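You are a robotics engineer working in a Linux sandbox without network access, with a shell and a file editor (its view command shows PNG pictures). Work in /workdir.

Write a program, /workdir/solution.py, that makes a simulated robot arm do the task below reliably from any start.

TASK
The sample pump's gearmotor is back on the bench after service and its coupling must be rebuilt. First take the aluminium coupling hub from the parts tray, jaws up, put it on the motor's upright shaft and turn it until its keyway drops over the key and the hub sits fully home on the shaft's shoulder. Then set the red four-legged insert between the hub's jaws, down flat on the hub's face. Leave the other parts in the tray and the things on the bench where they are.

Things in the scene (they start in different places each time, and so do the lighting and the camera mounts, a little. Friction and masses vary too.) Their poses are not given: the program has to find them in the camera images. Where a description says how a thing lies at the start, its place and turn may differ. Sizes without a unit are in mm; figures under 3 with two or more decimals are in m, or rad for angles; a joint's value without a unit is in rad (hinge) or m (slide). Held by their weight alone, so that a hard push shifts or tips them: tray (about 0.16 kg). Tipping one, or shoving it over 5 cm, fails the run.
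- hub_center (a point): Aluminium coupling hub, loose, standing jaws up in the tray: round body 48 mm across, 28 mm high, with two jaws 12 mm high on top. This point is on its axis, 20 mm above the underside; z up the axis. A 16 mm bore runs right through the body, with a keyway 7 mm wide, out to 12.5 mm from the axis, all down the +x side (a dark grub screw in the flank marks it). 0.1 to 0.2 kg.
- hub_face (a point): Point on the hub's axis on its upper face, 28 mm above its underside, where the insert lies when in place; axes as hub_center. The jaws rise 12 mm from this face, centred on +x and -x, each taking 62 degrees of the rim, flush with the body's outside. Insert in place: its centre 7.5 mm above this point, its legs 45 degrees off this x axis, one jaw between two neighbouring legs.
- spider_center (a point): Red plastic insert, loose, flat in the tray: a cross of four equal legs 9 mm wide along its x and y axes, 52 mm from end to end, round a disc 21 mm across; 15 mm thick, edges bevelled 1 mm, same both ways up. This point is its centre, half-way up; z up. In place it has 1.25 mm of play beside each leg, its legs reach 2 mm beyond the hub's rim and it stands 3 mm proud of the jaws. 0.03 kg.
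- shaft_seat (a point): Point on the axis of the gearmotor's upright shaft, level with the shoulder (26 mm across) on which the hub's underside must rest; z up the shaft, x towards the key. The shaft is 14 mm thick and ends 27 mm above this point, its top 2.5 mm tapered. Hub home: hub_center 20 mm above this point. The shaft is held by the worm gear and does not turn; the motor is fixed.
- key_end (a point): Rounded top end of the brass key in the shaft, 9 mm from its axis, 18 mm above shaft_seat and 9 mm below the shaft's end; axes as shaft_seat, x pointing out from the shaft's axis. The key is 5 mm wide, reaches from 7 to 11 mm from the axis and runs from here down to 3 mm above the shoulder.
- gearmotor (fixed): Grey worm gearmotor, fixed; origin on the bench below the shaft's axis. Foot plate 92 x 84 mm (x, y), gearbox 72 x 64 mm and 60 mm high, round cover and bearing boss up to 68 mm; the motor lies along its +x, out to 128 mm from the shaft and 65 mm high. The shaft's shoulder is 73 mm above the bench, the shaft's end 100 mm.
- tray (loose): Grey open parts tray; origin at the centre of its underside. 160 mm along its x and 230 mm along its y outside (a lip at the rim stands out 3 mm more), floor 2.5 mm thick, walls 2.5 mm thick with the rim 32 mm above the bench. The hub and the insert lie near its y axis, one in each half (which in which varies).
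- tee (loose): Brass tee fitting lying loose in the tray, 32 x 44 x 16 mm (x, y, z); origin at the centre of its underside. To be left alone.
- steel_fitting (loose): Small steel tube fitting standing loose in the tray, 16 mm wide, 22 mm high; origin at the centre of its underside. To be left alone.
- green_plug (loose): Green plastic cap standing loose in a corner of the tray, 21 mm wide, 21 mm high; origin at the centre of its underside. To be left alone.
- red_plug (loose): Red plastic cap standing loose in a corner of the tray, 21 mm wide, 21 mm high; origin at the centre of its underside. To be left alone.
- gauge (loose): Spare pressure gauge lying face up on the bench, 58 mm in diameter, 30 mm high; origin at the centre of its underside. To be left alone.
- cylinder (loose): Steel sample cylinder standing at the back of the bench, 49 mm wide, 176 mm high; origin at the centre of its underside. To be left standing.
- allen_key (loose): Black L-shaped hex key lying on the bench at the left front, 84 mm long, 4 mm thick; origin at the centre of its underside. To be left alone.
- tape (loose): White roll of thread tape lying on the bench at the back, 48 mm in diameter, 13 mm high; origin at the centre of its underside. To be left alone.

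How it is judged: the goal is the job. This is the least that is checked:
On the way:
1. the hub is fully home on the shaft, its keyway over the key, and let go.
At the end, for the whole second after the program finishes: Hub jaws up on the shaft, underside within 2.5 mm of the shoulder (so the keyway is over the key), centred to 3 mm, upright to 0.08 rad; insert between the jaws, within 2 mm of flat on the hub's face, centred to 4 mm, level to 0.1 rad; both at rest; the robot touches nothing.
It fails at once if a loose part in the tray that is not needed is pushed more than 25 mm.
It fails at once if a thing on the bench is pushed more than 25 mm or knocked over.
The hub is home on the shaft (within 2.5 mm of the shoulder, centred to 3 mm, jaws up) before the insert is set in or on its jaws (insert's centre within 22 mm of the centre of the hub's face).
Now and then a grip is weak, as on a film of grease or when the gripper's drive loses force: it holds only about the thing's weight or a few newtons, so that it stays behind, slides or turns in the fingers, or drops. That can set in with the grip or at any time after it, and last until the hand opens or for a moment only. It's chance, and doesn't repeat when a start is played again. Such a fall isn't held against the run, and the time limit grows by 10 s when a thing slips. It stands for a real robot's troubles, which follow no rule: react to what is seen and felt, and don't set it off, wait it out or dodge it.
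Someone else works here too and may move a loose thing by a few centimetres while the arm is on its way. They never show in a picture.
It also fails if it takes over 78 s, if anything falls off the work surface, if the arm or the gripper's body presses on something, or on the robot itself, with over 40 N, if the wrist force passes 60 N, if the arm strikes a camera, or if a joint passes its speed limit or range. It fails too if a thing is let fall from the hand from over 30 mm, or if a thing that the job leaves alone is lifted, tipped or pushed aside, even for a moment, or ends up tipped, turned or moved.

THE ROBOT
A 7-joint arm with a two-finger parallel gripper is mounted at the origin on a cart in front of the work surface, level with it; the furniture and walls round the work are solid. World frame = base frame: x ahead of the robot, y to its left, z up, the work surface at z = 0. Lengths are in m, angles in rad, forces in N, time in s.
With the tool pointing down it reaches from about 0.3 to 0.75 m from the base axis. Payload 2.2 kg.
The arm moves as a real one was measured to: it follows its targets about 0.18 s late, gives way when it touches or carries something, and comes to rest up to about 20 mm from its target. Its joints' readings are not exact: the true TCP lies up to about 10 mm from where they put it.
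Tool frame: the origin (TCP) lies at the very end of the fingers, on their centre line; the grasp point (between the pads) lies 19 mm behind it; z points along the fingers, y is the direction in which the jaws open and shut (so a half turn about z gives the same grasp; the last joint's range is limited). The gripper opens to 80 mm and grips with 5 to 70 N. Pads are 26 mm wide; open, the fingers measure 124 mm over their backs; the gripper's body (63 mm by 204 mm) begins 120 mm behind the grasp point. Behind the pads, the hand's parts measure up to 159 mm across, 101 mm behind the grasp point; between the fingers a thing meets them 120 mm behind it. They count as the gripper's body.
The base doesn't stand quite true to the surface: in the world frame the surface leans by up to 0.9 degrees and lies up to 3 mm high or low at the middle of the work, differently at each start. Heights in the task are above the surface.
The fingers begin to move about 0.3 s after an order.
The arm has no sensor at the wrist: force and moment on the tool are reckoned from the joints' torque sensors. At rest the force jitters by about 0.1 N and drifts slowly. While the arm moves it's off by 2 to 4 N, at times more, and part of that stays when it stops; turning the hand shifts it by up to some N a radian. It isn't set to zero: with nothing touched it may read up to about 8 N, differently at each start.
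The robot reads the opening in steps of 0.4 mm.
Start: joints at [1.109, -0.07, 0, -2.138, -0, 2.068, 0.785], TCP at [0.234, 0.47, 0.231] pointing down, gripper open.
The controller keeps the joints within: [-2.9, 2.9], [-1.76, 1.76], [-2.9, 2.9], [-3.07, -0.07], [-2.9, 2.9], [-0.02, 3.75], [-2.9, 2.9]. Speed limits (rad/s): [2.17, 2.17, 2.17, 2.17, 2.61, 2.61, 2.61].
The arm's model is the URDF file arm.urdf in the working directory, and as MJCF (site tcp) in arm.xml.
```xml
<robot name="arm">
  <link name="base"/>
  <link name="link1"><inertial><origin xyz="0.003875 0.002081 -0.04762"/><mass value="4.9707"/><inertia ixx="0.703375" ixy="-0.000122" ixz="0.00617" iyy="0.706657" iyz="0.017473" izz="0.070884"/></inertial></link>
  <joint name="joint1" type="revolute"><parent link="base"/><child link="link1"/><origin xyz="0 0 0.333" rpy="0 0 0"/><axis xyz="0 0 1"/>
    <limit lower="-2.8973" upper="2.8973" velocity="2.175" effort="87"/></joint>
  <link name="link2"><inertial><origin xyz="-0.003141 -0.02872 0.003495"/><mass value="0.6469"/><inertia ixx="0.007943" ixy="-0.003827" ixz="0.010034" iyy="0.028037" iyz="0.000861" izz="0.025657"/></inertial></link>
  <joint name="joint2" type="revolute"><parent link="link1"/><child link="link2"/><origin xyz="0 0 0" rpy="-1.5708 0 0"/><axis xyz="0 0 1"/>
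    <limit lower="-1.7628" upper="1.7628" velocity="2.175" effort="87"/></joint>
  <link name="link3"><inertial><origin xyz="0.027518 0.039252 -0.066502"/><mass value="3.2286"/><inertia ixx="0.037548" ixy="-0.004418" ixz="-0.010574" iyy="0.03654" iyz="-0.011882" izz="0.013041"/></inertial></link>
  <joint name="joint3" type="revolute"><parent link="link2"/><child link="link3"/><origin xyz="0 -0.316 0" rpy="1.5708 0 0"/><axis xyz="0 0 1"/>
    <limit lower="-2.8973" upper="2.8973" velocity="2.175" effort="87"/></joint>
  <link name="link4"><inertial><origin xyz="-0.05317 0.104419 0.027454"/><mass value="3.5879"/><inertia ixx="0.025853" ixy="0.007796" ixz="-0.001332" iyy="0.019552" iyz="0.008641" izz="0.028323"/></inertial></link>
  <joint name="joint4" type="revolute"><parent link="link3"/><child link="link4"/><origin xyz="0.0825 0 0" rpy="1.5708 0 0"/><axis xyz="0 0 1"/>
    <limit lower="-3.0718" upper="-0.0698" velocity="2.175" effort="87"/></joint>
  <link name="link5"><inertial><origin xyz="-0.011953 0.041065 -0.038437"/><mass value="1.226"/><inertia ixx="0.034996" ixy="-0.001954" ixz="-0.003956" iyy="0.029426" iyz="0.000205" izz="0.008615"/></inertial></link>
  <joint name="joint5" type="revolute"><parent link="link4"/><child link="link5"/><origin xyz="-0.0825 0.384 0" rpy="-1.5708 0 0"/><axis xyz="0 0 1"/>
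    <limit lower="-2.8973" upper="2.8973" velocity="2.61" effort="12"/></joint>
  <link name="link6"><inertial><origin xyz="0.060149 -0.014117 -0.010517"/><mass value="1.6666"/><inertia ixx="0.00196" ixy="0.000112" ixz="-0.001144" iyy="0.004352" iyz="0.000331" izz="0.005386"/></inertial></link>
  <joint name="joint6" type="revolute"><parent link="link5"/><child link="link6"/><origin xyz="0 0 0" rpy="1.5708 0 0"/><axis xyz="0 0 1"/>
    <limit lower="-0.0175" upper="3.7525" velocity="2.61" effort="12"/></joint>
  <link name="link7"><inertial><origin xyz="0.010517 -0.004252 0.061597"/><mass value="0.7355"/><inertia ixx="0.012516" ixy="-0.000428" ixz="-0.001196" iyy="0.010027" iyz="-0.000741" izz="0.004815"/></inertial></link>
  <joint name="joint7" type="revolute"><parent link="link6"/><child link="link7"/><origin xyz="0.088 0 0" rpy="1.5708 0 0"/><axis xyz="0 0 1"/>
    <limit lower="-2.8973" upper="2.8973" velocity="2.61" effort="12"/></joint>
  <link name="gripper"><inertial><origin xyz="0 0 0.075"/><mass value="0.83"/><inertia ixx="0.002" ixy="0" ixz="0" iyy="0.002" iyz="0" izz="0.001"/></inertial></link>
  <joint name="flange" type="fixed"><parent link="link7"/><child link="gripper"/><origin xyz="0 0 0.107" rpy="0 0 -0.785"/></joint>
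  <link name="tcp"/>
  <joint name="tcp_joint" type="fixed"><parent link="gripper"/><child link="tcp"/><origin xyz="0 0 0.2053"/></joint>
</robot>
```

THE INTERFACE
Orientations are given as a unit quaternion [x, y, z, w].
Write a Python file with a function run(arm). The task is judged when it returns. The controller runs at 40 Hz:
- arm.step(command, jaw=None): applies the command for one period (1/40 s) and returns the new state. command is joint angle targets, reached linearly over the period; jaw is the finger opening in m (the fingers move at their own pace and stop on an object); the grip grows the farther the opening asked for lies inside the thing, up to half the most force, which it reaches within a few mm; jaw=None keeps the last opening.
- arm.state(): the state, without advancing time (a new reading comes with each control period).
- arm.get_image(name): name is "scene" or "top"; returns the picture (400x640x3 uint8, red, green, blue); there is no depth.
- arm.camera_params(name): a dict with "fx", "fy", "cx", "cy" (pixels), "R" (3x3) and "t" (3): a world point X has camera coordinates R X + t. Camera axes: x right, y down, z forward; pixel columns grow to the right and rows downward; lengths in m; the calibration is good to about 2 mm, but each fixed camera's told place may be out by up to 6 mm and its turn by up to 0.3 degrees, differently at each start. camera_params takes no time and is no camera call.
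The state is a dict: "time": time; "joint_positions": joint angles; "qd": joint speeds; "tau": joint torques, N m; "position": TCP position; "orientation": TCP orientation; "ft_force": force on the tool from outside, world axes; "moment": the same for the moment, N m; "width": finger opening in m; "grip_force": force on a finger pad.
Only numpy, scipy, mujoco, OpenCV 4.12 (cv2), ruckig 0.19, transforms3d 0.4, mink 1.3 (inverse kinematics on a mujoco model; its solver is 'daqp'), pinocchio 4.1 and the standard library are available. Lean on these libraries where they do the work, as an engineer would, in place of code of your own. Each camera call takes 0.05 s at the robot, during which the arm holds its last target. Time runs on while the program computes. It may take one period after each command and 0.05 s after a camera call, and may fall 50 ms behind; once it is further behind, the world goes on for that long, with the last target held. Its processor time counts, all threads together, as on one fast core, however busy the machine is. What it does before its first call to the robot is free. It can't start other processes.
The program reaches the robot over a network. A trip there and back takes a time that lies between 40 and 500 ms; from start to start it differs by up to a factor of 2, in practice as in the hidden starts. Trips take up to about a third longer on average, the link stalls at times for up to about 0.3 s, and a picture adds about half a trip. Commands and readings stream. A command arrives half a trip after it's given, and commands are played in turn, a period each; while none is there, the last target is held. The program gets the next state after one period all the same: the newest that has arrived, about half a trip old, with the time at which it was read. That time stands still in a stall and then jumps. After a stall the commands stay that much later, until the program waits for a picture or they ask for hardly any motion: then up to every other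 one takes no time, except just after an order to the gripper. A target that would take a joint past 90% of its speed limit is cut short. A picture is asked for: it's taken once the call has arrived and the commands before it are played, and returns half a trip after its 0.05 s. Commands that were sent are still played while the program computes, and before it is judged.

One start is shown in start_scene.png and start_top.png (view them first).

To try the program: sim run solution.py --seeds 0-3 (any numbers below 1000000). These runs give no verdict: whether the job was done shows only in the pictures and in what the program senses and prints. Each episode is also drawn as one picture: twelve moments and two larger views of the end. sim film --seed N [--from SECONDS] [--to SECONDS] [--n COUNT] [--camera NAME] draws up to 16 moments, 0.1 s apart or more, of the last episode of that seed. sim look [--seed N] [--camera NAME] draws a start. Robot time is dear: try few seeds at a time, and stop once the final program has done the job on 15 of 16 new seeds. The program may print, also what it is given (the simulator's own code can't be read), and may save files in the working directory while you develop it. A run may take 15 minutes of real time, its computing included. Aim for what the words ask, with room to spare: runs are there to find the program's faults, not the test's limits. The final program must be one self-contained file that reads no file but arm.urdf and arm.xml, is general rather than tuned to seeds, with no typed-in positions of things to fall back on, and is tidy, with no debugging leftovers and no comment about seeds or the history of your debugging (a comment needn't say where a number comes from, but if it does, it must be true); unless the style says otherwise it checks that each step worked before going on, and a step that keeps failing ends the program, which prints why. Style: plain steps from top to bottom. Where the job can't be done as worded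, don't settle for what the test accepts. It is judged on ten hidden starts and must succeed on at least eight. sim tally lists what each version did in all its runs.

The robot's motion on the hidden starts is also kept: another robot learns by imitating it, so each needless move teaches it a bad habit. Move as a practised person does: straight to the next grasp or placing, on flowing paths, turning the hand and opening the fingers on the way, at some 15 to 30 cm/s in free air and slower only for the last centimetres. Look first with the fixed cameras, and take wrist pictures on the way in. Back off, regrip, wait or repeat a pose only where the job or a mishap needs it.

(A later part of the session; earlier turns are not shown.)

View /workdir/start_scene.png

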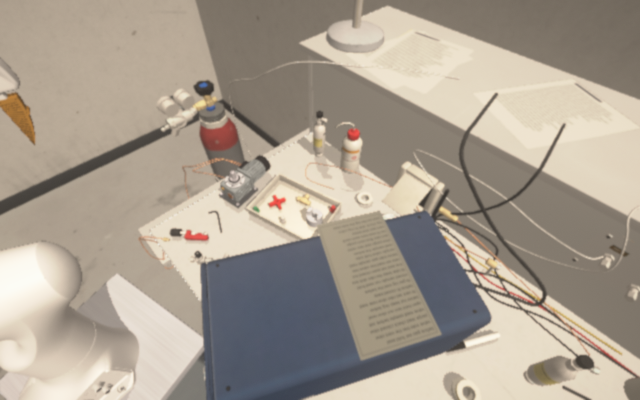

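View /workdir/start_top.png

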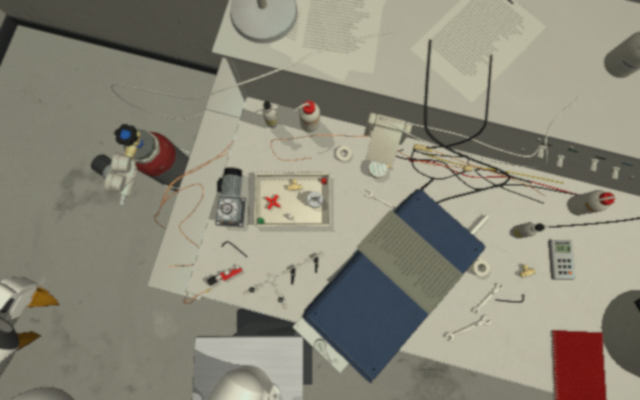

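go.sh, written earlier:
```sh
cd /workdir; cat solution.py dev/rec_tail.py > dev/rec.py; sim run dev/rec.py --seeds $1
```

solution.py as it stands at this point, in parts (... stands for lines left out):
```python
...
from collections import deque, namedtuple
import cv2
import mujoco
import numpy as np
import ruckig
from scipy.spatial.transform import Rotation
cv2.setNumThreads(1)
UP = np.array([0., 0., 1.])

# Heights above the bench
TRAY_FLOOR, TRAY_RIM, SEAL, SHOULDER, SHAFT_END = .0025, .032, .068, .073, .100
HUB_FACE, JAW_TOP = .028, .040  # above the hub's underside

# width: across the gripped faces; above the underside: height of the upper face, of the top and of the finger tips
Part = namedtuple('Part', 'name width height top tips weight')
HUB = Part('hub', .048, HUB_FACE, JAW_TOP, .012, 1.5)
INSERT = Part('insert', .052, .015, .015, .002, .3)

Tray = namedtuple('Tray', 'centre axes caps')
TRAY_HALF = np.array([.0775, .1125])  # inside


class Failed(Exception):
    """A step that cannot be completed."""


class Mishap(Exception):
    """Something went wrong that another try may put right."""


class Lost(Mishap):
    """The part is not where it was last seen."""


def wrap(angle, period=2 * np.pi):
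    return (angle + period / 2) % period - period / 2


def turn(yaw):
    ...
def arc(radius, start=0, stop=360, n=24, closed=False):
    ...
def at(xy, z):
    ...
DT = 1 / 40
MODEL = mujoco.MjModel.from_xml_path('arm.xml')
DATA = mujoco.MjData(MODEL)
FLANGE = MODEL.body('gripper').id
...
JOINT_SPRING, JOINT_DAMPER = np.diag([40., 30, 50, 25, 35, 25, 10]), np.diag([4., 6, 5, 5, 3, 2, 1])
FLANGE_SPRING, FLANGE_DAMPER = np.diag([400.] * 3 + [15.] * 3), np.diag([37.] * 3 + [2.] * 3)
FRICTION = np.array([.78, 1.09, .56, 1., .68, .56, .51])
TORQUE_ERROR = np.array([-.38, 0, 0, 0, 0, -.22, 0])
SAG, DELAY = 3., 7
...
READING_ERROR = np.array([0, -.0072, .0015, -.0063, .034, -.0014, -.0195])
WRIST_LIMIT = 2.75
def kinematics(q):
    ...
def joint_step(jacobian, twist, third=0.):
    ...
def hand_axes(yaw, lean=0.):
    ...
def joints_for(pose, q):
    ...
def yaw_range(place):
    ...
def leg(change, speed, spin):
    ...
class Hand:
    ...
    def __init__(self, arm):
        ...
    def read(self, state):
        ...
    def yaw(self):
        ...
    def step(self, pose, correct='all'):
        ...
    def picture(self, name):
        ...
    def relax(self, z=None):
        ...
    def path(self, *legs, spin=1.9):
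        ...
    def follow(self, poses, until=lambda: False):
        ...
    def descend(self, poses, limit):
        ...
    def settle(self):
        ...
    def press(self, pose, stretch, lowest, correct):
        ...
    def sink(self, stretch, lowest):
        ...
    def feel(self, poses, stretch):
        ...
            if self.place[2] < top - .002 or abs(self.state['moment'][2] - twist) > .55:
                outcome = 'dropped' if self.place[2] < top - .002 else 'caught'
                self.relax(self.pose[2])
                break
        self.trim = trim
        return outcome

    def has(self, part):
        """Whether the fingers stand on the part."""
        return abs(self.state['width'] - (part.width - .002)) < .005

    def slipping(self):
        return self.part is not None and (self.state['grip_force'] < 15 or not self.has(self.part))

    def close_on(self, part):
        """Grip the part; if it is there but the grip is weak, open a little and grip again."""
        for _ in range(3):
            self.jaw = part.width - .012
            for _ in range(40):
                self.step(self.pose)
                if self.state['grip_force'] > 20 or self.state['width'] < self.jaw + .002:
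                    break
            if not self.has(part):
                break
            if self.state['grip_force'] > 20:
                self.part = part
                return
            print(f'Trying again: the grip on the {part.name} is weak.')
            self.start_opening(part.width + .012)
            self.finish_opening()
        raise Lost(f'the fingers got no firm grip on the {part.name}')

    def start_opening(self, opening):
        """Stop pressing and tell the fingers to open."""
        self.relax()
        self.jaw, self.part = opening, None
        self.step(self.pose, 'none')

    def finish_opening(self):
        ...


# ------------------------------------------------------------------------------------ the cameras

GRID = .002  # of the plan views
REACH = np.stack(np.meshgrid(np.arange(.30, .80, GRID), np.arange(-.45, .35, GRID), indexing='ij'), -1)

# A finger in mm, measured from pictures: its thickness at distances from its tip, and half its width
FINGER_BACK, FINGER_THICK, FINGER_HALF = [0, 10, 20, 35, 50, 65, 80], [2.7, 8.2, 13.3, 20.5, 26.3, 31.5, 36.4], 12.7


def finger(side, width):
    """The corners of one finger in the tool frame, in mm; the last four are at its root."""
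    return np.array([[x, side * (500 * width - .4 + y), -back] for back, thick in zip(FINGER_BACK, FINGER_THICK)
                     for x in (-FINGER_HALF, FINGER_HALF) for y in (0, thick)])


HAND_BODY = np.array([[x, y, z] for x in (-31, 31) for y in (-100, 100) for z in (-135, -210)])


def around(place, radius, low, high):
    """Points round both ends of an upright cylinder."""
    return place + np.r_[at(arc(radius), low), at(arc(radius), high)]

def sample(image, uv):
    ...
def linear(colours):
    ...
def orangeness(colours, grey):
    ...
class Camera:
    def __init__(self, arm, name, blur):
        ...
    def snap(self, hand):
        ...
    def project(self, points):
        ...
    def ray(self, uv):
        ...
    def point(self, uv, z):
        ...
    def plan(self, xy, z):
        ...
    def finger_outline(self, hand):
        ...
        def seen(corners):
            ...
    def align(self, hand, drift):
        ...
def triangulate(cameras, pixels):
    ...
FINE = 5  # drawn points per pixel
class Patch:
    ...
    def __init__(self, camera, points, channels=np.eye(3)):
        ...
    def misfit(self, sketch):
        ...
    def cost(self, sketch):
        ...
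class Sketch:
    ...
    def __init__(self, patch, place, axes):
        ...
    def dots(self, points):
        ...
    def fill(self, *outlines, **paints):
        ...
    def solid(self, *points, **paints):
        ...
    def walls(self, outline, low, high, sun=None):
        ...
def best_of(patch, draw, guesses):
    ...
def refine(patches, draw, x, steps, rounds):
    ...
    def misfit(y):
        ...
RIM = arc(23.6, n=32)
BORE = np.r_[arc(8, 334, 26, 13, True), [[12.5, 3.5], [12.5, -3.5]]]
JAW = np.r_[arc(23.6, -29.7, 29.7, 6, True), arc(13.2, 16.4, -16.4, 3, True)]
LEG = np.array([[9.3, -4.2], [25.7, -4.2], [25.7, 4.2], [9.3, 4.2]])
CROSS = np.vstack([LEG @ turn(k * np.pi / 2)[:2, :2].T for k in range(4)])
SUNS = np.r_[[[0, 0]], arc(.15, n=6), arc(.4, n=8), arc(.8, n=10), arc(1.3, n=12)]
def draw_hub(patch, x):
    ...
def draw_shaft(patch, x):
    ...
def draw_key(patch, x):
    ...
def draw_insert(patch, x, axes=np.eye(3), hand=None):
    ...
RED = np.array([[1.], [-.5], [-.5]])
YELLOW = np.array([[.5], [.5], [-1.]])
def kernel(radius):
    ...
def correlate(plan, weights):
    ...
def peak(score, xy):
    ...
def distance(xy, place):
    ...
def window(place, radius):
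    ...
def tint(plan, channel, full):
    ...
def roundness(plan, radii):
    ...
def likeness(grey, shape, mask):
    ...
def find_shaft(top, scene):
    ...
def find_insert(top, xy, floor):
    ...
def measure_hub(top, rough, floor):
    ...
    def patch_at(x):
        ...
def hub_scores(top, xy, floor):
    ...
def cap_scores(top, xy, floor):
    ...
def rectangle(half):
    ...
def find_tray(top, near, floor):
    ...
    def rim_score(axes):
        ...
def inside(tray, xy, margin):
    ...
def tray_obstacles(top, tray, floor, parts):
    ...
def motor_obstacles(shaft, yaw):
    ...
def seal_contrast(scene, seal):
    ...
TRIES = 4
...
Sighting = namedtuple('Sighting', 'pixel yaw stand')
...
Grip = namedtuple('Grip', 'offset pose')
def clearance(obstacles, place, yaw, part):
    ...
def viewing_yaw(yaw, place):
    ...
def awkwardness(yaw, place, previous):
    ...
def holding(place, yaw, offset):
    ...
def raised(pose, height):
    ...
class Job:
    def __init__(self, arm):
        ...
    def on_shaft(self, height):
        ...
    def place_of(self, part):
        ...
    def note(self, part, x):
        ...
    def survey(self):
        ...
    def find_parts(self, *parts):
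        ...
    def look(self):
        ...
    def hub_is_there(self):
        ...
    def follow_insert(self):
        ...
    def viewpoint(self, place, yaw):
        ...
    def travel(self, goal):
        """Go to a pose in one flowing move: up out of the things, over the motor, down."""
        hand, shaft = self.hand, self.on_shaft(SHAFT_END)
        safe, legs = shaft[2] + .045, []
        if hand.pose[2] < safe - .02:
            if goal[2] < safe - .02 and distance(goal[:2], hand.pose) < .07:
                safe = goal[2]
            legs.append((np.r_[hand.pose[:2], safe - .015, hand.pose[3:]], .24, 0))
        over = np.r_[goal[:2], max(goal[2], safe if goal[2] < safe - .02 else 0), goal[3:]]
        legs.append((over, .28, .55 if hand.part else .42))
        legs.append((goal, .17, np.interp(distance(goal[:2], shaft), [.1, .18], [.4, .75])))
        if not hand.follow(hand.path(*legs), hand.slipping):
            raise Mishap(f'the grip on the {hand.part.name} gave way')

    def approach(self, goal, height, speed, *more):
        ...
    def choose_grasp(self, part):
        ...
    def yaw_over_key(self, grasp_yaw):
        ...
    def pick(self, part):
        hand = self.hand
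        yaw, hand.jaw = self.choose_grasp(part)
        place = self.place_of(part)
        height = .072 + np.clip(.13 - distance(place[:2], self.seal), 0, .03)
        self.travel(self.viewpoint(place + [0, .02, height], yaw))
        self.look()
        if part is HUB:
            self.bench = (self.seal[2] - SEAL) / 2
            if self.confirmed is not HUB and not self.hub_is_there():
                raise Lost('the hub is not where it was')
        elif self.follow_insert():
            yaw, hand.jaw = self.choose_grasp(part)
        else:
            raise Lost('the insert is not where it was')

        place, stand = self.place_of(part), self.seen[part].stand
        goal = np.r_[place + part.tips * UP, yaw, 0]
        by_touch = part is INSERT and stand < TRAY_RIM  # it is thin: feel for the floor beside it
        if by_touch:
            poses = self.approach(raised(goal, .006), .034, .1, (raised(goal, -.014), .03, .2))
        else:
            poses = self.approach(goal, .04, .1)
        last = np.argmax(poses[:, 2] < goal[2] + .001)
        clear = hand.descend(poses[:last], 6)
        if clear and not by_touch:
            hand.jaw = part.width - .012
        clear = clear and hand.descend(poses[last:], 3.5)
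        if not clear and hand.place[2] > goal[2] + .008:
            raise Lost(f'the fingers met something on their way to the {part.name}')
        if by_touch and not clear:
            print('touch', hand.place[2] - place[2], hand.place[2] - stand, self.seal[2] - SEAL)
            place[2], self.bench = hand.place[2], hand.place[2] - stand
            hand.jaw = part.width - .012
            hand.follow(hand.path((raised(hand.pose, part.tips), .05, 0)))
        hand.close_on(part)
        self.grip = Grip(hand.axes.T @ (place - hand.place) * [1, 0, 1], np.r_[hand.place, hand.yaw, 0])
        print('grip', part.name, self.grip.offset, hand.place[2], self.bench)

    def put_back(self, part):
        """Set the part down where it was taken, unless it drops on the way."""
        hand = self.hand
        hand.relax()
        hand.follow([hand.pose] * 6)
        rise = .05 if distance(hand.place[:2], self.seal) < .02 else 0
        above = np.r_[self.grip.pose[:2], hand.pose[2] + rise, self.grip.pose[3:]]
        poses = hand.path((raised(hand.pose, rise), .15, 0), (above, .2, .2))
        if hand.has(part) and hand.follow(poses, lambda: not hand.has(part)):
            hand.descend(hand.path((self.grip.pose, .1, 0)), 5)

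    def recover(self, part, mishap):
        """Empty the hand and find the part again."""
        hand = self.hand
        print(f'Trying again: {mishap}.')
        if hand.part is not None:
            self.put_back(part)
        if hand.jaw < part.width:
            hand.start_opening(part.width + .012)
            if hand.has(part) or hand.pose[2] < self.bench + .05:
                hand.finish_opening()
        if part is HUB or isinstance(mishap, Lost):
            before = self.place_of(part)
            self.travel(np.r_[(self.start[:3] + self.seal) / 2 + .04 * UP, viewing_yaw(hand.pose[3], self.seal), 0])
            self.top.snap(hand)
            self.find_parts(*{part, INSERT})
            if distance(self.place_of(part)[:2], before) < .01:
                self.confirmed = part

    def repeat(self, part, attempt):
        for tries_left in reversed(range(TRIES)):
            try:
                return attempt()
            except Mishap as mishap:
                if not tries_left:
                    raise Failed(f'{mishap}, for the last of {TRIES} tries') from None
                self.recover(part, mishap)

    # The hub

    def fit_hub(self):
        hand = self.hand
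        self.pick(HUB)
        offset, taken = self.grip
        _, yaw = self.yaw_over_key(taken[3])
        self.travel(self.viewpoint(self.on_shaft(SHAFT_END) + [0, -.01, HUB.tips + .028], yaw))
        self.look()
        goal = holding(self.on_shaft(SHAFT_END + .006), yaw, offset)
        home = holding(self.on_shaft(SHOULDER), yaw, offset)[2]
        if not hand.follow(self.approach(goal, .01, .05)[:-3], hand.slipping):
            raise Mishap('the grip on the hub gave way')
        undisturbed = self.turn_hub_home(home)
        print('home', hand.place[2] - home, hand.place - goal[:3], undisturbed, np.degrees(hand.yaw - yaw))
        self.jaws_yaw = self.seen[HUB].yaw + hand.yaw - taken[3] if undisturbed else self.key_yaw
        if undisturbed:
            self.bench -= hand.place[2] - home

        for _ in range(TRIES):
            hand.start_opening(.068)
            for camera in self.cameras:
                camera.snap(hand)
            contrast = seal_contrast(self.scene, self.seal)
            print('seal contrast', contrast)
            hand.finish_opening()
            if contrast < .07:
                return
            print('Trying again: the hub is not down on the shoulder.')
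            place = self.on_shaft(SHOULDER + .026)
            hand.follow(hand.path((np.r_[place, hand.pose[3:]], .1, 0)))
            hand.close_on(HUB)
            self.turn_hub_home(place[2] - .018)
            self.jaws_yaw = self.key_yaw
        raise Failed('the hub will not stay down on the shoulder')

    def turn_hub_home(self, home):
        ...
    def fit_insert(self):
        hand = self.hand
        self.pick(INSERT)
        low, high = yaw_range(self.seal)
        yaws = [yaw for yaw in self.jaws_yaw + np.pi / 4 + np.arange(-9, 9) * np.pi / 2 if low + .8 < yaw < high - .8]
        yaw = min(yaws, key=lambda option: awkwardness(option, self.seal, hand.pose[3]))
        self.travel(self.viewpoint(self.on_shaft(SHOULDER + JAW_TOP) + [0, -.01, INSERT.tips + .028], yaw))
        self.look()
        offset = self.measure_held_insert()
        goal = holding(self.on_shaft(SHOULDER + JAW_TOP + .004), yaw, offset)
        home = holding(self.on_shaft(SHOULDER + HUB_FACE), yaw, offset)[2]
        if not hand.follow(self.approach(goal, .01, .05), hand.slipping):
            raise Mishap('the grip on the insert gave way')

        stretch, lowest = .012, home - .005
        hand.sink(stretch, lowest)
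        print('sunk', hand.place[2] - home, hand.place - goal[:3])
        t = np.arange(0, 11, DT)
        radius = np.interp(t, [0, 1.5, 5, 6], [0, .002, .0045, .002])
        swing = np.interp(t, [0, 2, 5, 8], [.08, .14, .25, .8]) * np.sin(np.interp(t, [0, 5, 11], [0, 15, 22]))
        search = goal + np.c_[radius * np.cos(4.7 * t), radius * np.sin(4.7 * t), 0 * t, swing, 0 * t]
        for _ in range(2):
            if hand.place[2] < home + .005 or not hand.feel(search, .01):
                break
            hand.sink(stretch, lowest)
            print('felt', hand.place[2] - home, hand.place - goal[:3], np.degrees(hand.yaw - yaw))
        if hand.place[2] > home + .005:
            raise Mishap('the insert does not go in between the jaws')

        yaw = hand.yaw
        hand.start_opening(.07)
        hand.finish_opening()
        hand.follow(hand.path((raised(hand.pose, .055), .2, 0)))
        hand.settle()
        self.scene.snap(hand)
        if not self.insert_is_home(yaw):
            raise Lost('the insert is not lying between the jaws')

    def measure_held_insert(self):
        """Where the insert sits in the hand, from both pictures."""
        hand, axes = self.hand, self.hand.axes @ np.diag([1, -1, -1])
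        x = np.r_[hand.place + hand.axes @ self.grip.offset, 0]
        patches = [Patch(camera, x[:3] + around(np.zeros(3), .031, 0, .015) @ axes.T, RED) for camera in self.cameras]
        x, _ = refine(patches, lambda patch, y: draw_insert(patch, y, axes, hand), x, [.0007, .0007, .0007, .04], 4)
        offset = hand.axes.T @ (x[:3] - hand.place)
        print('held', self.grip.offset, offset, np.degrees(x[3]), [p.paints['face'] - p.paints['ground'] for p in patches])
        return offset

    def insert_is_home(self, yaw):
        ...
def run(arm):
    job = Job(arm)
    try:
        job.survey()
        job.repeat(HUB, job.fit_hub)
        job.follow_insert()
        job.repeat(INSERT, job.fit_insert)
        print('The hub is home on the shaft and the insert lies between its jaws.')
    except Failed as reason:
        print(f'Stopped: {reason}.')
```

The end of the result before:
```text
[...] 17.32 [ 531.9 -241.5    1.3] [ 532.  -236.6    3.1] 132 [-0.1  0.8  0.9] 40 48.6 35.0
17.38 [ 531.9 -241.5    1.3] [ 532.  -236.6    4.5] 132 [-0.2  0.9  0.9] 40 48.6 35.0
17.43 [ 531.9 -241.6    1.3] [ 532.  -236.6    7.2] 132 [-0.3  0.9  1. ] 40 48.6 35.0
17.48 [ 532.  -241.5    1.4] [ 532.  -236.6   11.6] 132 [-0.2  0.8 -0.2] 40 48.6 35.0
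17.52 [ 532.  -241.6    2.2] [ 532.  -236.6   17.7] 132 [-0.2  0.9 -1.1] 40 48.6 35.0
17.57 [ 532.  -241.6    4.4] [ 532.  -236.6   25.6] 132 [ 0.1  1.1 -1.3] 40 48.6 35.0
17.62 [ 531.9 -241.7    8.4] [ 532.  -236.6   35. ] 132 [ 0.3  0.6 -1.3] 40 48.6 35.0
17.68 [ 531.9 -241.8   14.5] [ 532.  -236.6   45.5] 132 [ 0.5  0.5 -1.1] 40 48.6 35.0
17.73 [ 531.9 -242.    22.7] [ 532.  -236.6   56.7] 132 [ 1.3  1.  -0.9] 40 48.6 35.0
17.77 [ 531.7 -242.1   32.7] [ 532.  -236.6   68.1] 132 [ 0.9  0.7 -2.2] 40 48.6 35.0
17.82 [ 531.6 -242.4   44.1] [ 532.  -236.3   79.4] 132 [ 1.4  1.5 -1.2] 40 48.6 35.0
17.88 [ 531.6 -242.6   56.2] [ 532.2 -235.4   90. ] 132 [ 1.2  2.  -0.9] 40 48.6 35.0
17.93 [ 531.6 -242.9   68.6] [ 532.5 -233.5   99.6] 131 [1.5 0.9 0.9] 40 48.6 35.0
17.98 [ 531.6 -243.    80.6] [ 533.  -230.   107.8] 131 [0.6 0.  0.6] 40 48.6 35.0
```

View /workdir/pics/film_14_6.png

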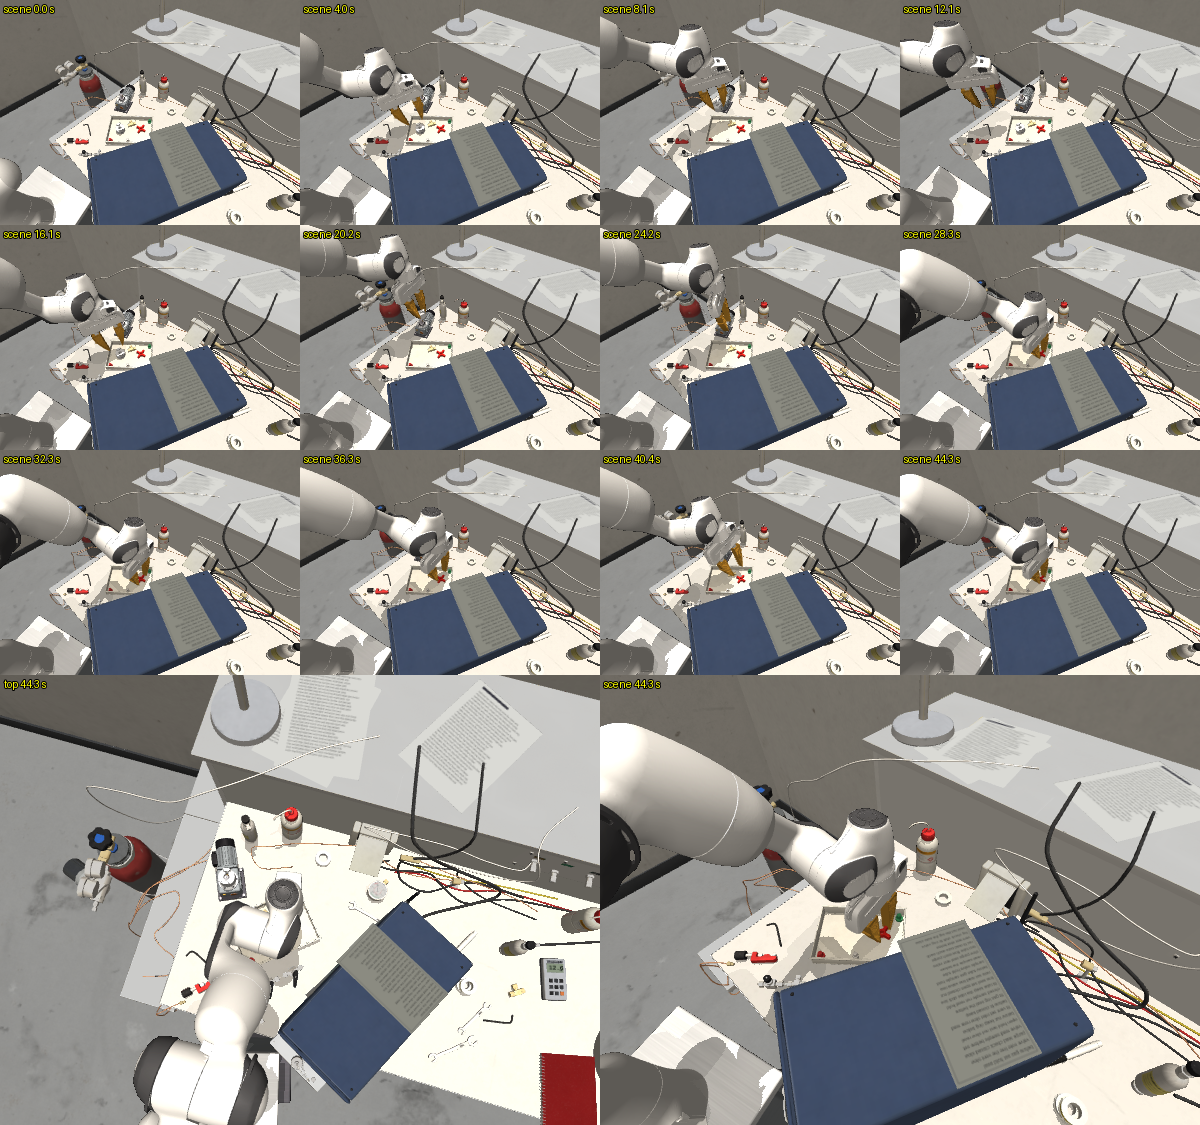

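```bash
cd /workdir && sim film --seed 6 --from 42.2 --to 42.9 --n 2 --camera scene; sim film --seed 3 --from 16.8 --to 17.4 --n 2 --camera scene; sim film --help; python -c "
import cv2,glob,os
for f in sorted(glob.glob('pics/*'),key=os.path.getmtime)[-2:]: print(f,cv2.imread(f).shape)"
```

```text
picture: /workdir/pics/part_3_6.png
picture: /workdir/pics/part_4_3.png
usage: sim film [-h] [--seed SEED] [--from START] [--to STOP] [--n N]
                [--camera CAMERA]

options:
  -h, --help       show this help message and exit
  --seed SEED
  --from START
  --to STOP
  --n N
  --camera CAMERA
pics/part_3_6.png (450, 1200, 3)
pics/part_4_3.png (450, 1200, 3)
```

```bash
cd /workdir && python -c "
import cv2,numpy as np
a=cv2.imread('pics/part_3_6.png');b=cv2.imread('pics/part_4_3.png')
f=lambda im:np.hstack([cv2.resize(im[150:270,x+220:x+340],None,fx=6,fy=6,interpolation=cv2.INTER_CUBIC) for x in(0,600)])
cv2.imwrite('/tmp/a.png',np.vstack([f(a),f(b)]))"
```

View /tmp/a.png

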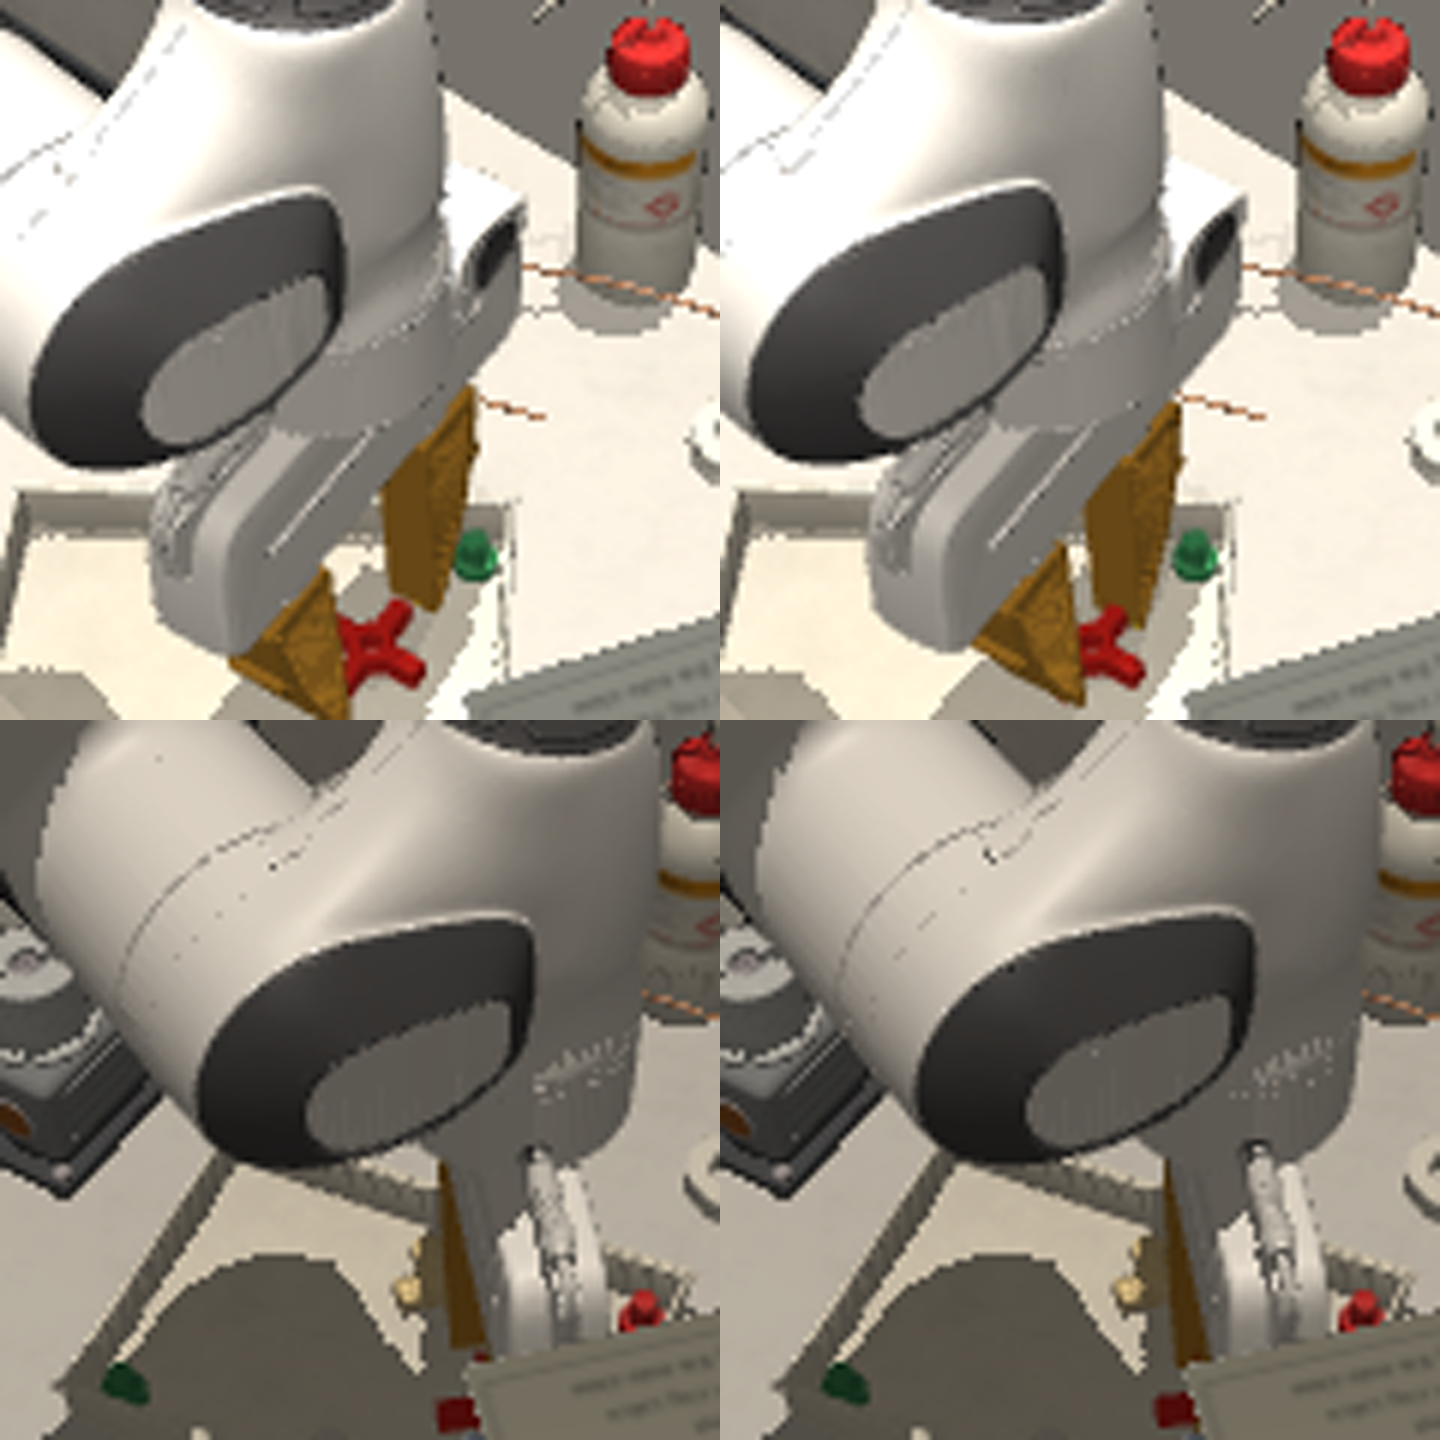

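```bash
cd /workdir && python - <<'E'
s=open('solution.py').read()
def rep(a,b,n=1):
    global s
    assert s.count(a)==n,(s.count(a),a)
    s=s.replace(a,b)
a=s.index("# width: across the gripped");b=s.index("Tray = named")
s=s[:a]+'''# height, top, tips: how far its upper face, its top and the gripping finger tips are above its underside
# shut: the opening asked for to grip it; the insert's leaves the soft pads outside the hub's jaws
Part = namedtuple('Part', 'name width height top tips shut weight')
HUB = Part('hub', .048, HUB_FACE, JAW_TOP, .011, .036, 1.5)
INSERT = Part('insert', .052, .015, .015, .001, .0455, .3)

'''+s[b:]
rep('''class Lost(Mishap):
''','''class Slipped(Mishap):
    """The grip on the part gave way."""


class Lost(Mishap):
''')
a=s.index("    def has(self, part)");b=s.index("    def start_opening")
s=s[:a]+'''    def has(self, part):
        """Whether the fingers stand on the part, however weakly."""
        return self.state['grip_force'] > .2 and part.shut < self.state['width'] < part.width + .002

    def slipping(self):
        return self.part is not None and self.state['grip_force'] < 8

    def close_on(self, part):
        """Grip the part; if it is there but the grip is weak, open a little and grip again."""
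        for _ in range(3):
            self.jaw = part.shut
            for _ in range(40):
                self.step(self.pose)
                if self.state['grip_force'] > 12 or self.state['width'] < part.shut + .0005:
                    break
            if not self.has(part):
                break
            if self.state['grip_force'] > 12:
                self.part = part
                return
            print(f'Trying again: the grip on the {part.name} is weak.')
            self.start_opening(part.width + .012)
            self.finish_opening()
        raise Lost(f'the fingers got no firm grip on the {part.name}')

'''+s[b:]
rep('''# A finger in mm, measured from pictures: its thickness at distances from its tip, and half its width
FINGER_BACK, FINGER_THICK, FINGER_HALF = [0, 10, 20, 35, 50, 65, 80], [2.7, 8.2, 13.3, 20.5, 26.3, 31.5, 36.4], 12.7
''','''# A finger in mm, measured from pictures: its thickness at distances from its tip, and half its width.
# It touches things FINGER_END beyond the tip that the pictures show.
FINGER_BACK, FINGER_THICK = [0, 10, 20, 35, 50, 65, 80], [2.7, 8.2, 13.3, 20.5, 26.3, 31.5, 36.4]
FINGER_HALF, FINGER_END = 12.7, 4.5
''')
rep('''    return np.array([[x, side * (500 * width - .4 + y), -back] for back, thick in zip(FINGER_BACK, FINGER_THICK)
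''','''    return np.array([[x, side * (500 * width - .4 + y), -back - FINGER_END]
                     for back, thick in zip(FINGER_BACK, FINGER_THICK)
''')
rep("for z in (-135, -210)","for z in (-139, -210)")
rep("self.bench = (self.seal[2] - SEAL) / 2","self.bench = self.seal[2] - SEAL")
rep("            hand.jaw = part.width - .012\n","            hand.jaw = part.shut\n",2)
rep("""            place[2], self.bench = hand.place[2], hand.place[2] - stand
""","""            place[2] = hand.place[2] + .0007  # the tips sink in a little
            self.bench = place[2] - stand
""")
rep("raise Mishap(f'the grip on the {hand.part.name} gave way')","raise Slipped(f'the grip on the {hand.part.name} gave way')")
rep("raise Mishap('the grip on the hub gave way')","raise Slipped('the grip on the hub gave way')")
rep("raise Mishap('the grip on the insert gave way')","raise Slipped('the grip on the insert gave way')")
a=s.index("    def put_back(");b=s.index("    # The hub\n")
s=s[:a]+'''    def put_back(self, part):
        """Set the part down where it was taken; False if it drops on the way."""
        hand = self.hand
        hand.follow([hand.pose] * 4)
        if not hand.has(part):
            return False
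        rise = .05 if distance(hand.place[:2], self.seal) < .02 else 0
        above = np.r_[self.grip.pose[:2], hand.pose[2] + rise, self.grip.pose[3:]]
        poses = hand.path((raised(hand.pose, rise), .15, 0), (above, .22, .2), (self.grip.pose, .12, .4))
        last = np.argmax(poses[:, 2] < self.grip.pose[2] + .025)
        if hand.follow(poses[:last], lambda: not hand.has(part)):
            hand.descend(poses[last:], 4)
        return hand.has(part)

    def recover(self, part, mishap):
        """Grip afresh a part that has only slid in the hand; otherwise empty the hand and find the part again."""
        hand = self.hand
        set_down = hand.part is not None and self.put_back(part)
        if hand.jaw < part.width:
            hand.start_opening(part.width + .012)
            if set_down or hand.pose[2] < self.bench + .05:
                hand.finish_opening()
        if set_down and isinstance(mishap, Slipped):
            hand.descend(hand.path((self.grip.pose, .05, 0)), 4)
            hand.close_on(part)
        elif part is HUB or isinstance(mishap, Lost):
            before = self.place_of(part)
            self.travel(np.r_[(self.start[:3] + self.seal) / 2 + .04 * UP, viewing_yaw(hand.pose[3], self.seal), 0])
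            self.top.snap(hand)
            self.find_parts(*{part, INSERT})
            if distance(self.place_of(part)[:2], before) < .01:
                self.confirmed = part

    def move(self, part, fit):
        """Take a part and fit it, trying again after a mishap."""
        mishap = None
        for _ in range(TRIES):
            try:
                if mishap:
                    print(f'Trying again: {mishap}.')
                    self.recover(part, mishap)
                if self.hand.part is None:
                    self.pick(part)
                return fit()
            except Mishap as latest:
                mishap = latest
        if self.hand.part is not None and self.put_back(part):
            self.hand.start_opening(part.width + .012)
            self.hand.finish_opening()
        raise Failed(f'{mishap}, at the last of {TRIES} tries')

'''+s[b:]
rep("        self.pick(HUB)\n","");rep("        self.pick(INSERT)\n","")
rep("job.repeat(HUB","job.move(HUB");rep("job.repeat(INSERT","job.move(INSERT")
rep("print('grip', part.name, self.grip.offset, hand.place[2], self.bench)","print('grip', part.name, self.grip.offset, hand.place[2], self.bench)")
rep("print('held', self.grip.offset,","print('held', hand.state['width'], hand.state['grip_force'], self.grip.offset,")
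open('solution.py','w').write(s)
E
sh dev/go.sh 6-8
```

```text
seed 6: ran (23.9 s, 0.89 s of it while the program computed)
  peaks (forces smoothed over 0.04 s; joint_speed as a share of its limit): {'wrist_N': 10.07, 'joint_speed': 0.77}
  printed:
    0.2 align top 70 [1.8784 0.7144] [321.9509 188.0657]
    1.0 survey [0.6402 0.0045 0.068 ] 0.0 234.581314082635 [ 0.4866 -0.0777  0.0025] [ 0.5407 -0.173   0.0025]
    1.0 room 0.01896617102589036 24.468942052280195
    4.2 align top 18 [-1.0624 -0.6156] [321.0026 187.5288]
    4.4 align scene 77 [-0.1063 -1.0236] [319.6798 202.0927]
    4.4 seal [0.6378 0.0011 0.071 ]
    4.4 hub there 0.5368117 0.5368117
    6.3 grip hub [-0.0002  0.      0.0106] 0.01607955947994194 0.0030264521509169168
    8.3 align top 20 [-0.8856 -0.7728] [320.6928 187.4364]
    8.4 align scene 64 [-0.3594  0.3043] [319.3558 202.3265]
    8.4 seal [ 0.6373 -0.0004  0.0732]
    11.0 sunk -0.003211378271616591
    11.0 home -0.003211378271616591 [-0.0004 -0.0004 -0.0362] True 0.03391870631165003
    11.3 seal contrast -0.13450193
    11.6 insert [ 0.5379 -0.1771  0.0087] [ 0.5379 -0.1771  0.0087  1.4728]
    11.6 room 0.013704524555819626 84.38456075026586
    13.8 align top 32 [ 0.3142 -0.3248] [320.9206 187.1778]
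    13.9 align scene 82 [ 0.405  -0.5578] [319.7558 201.942 ]
    13.9 seal [0.6367 0.0007 0.0717]
    13.9 insert [ 0.5371 -0.1765  0.0087] [ 0.5371 -0.1765  0.0087  1.4714]
    13.9 room 0.013756185330417694 84.30398449576009
    15.7 touch -0.0024062402801702937 0.0038315901423632143 0.0036524433393319844
    16.2 grip insert [-0.      0.      0.0009] 0.007927365938482589 0.004531590142363214
    18.7 align top 20 [0.7809 0.2435] [321.2136 187.3591]
    18.9 align scene 61 [-0.4618  0.5327] [319.3421 202.3294]
    18.9 seal [0.6378 0.0009 0.0719]
    18.9 held 0.048928 35.000032894313335 [-0.      0.      0.0009] [-0.0013 -0.0006  0.0005] -0.342246705872368 [array([54.2038]), array([98.797])]
    21.0 sunk 0.0003982849801609234 [ 0.0008 -0.0002 -0.0156]
    22.5 final [ 0.0011 -0.0005 -0.    ] 0.13881027026445947 [101.0674]
    22.5 The hub is home on the shaft and the insert lies between its jaws.
    saved r_0e09_2
seed 7: ran (24.47 s, 0.9 s of it while the program computed)
  peaks (forces smoothed over 0.04 s; joint_speed as a share of its limit): {'wrist_N': 9.11, 'joint_speed': 0.56}
  printed:
    0.2 align top 73 [1.3266 0.3736] [321.403  187.7259]
    1.1 survey [0.6356 0.0442 0.068 ] 35.0 417.62123641752527 [ 0.5769 -0.1008  0.0025] [ 0.6099 -0.2119  0.0025]
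    1.1 room 0.02336911514643684 92.38054619565477
    4.8 align top 37 [-1.0602 -0.4065] [320.4789 187.4237]
    4.9 align scene 65 [-0.3267  2.0162] [319.4436 205.0852]
    4.9 seal [0.6332 0.0397 0.076 ]
    4.9 hub there 0.866963 0.866963
    6.8 grip hub [-0.0003 -0.      0.0109] 0.021414206223487664 0.008023472898033276
    8.7 align top 16 [ 0.4891 -0.6508] [320.7268 187.0755]
    8.8 align scene 58 [-0.0552 -0.4974] [319.4381 204.7563]
    8.8 seal [0.6328 0.0404 0.0745]
    10.9 sunk 0.0014628579335941444
    10.9 home 0.0014628579335941444 [ 0.002  -0.0001 -0.0315] True 0.07544293231621012
    11.2 seal contrast 0.00592494
    11.9 insert [ 0.6066 -0.2139  0.0091] [ 0.6065 -0.2138  0.0091  0.3149]
    11.9 room 0.012689247435503849 108.03981117373594
    14.2 align top 30 [-0.3934 -0.1639] [320.4538 186.9676]
    14.4 align scene 78 [-0.1577  0.7162] [319.2303 205.2127]
    14.4 seal [0.632  0.0387 0.0776]
    14.4 insert [ 0.6062 -0.2146  0.0091] [ 0.6061 -0.2147  0.0091  0.316 ]
    14.4 room 0.012792330603530064 108.1052376400152
    16.4 touch -0.004526065041246488 0.002034549923192644 0.009639629241455075
    17.0 grip insert [-0.0001  0.      0.0007] 0.0059503512529489044 0.002734549923192644
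    19.3 align top 18 [0.3775 0.0141] [320.668  186.9346]
    19.4 align scene 64 [ 0.3249 -0.2166] [319.5074 205.0207]
    19.4 seal [0.632  0.0397 0.0765]
    19.5 held 0.046112 26.673582885414362 [-0.0001  0.      0.0007] [-0.0024 -0.0008 -0.0007] 1.6988663501296544 [array([79.2826]), array([156.5014])]
    21.5 sunk -0.001540102400774651 [ 0.0014 -0.0003 -0.0175]
    23.1 final [ 0.0009 -0.0015  0.    ] -0.7987231457818206 [39.226]
    23.1 The hub is home on the shaft and the insert lies between its jaws.
    saved r_edea_0
seed 8: ran (25.64 s, 1.02 s of it while the program computed)
  peaks (forces smoothed over 0.04 s; joint_speed as a share of its limit): {'wrist_N': 13.96, 'joint_speed': 0.41}
  printed:
    0.2 align top 70 [ 1.0722 -0.3272] [321.1513 187.0266]
    1.1 survey [ 0.4428 -0.0153  0.068 ] 355.0 0.6358546668493195 [ 0.5718 -0.1594  0.0025] [ 0.5633 -0.2709  0.0025]
    1.1 room 0.029704877756772493 89.58043049133323
    5.1 align top 37 [0.5586 0.0743] [321.6664 187.0971]
    5.2 align scene 88 [ 1.1844 -0.4784] [320.9628 202.628 ]
    5.2 seal [ 0.4442 -0.0148  0.0689]
    5.2 hub there 0.8722177 0.8722177
    7.2 grip hub [-0.0005  0.      0.0105] 0.01385444205112174 0.0008657201314475615
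    9.2 align top 12 [-0.7376  0.048 ] [321.2442 187.1461]
    9.3 align scene 88 [0.5737 0.2899] [321.4059 202.7896]
    9.3 seal [ 0.4433 -0.0159  0.0719]
    11.3 sunk 0.022914526631884133
    13.1 swept dropped -0.0011122948388232329 9.639491194975008
    13.1 home -0.0011122948388232329 [ 0.0002  0.0018 -0.0341] True 9.639491194975008
    13.3 seal contrast 0.0049334764
    13.6 insert [ 0.5634 -0.2706  0.0045] [ 0.5633 -0.2705  0.0045  1.1215]
    13.6 room 0.02491762403697669 64.25765268386857
    15.8 align top 27 [0.3985 0.4235] [321.4894 187.3978]
    16.0 align scene 86 [-0.5732 -0.4728] [320.9389 202.502 ]
    16.0 seal [ 0.4447 -0.015   0.068 ]
    16.0 insert [ 0.5642 -0.2699  0.0045] [ 0.5639 -0.2699  0.0045  1.1224]
    16.0 room 0.025139965830813852 64.30651629552094
    17.7 touch -0.0010681565829284284 0.000909858387342366 3.894370427731664e-05
    18.4 grip insert [-0.0001 -0.      0.0007] 0.004827427640445775 0.0016098583873423661
    20.7 align top 17 [ 0.3386 -0.1212] [321.6293 187.3539]
    20.8 align scene 80 [ 0.561  -0.1649] [321.3979 202.3022]
    20.8 seal [ 0.4443 -0.0141  0.0673]
    20.8 held 0.048928 34.99992385972291 [-0.0001 -0.      0.0007] [-0.0022 -0.0004 -0.0014] 0.615402606873764 [array([66.0888]), array([65.3363])]
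    22.7 sunk 0.0031740059479813676 [-0.     -0.0014 -0.0128]
    24.3 final [0.0002 0.0002 0.    ] -1.443559200032254 [70.5228]
    24.3 The hub is home on the shaft and the insert lies between its jaws.
    saved r_72f4_0
seed 6 drawn, picture: /workdir/pics/film_18_6.png
seed 7 drawn, picture: /workdir/pics/film_18_7.png
seed 8 drawn, picture: /workdir/pics/film_18_8.png
3 run
```

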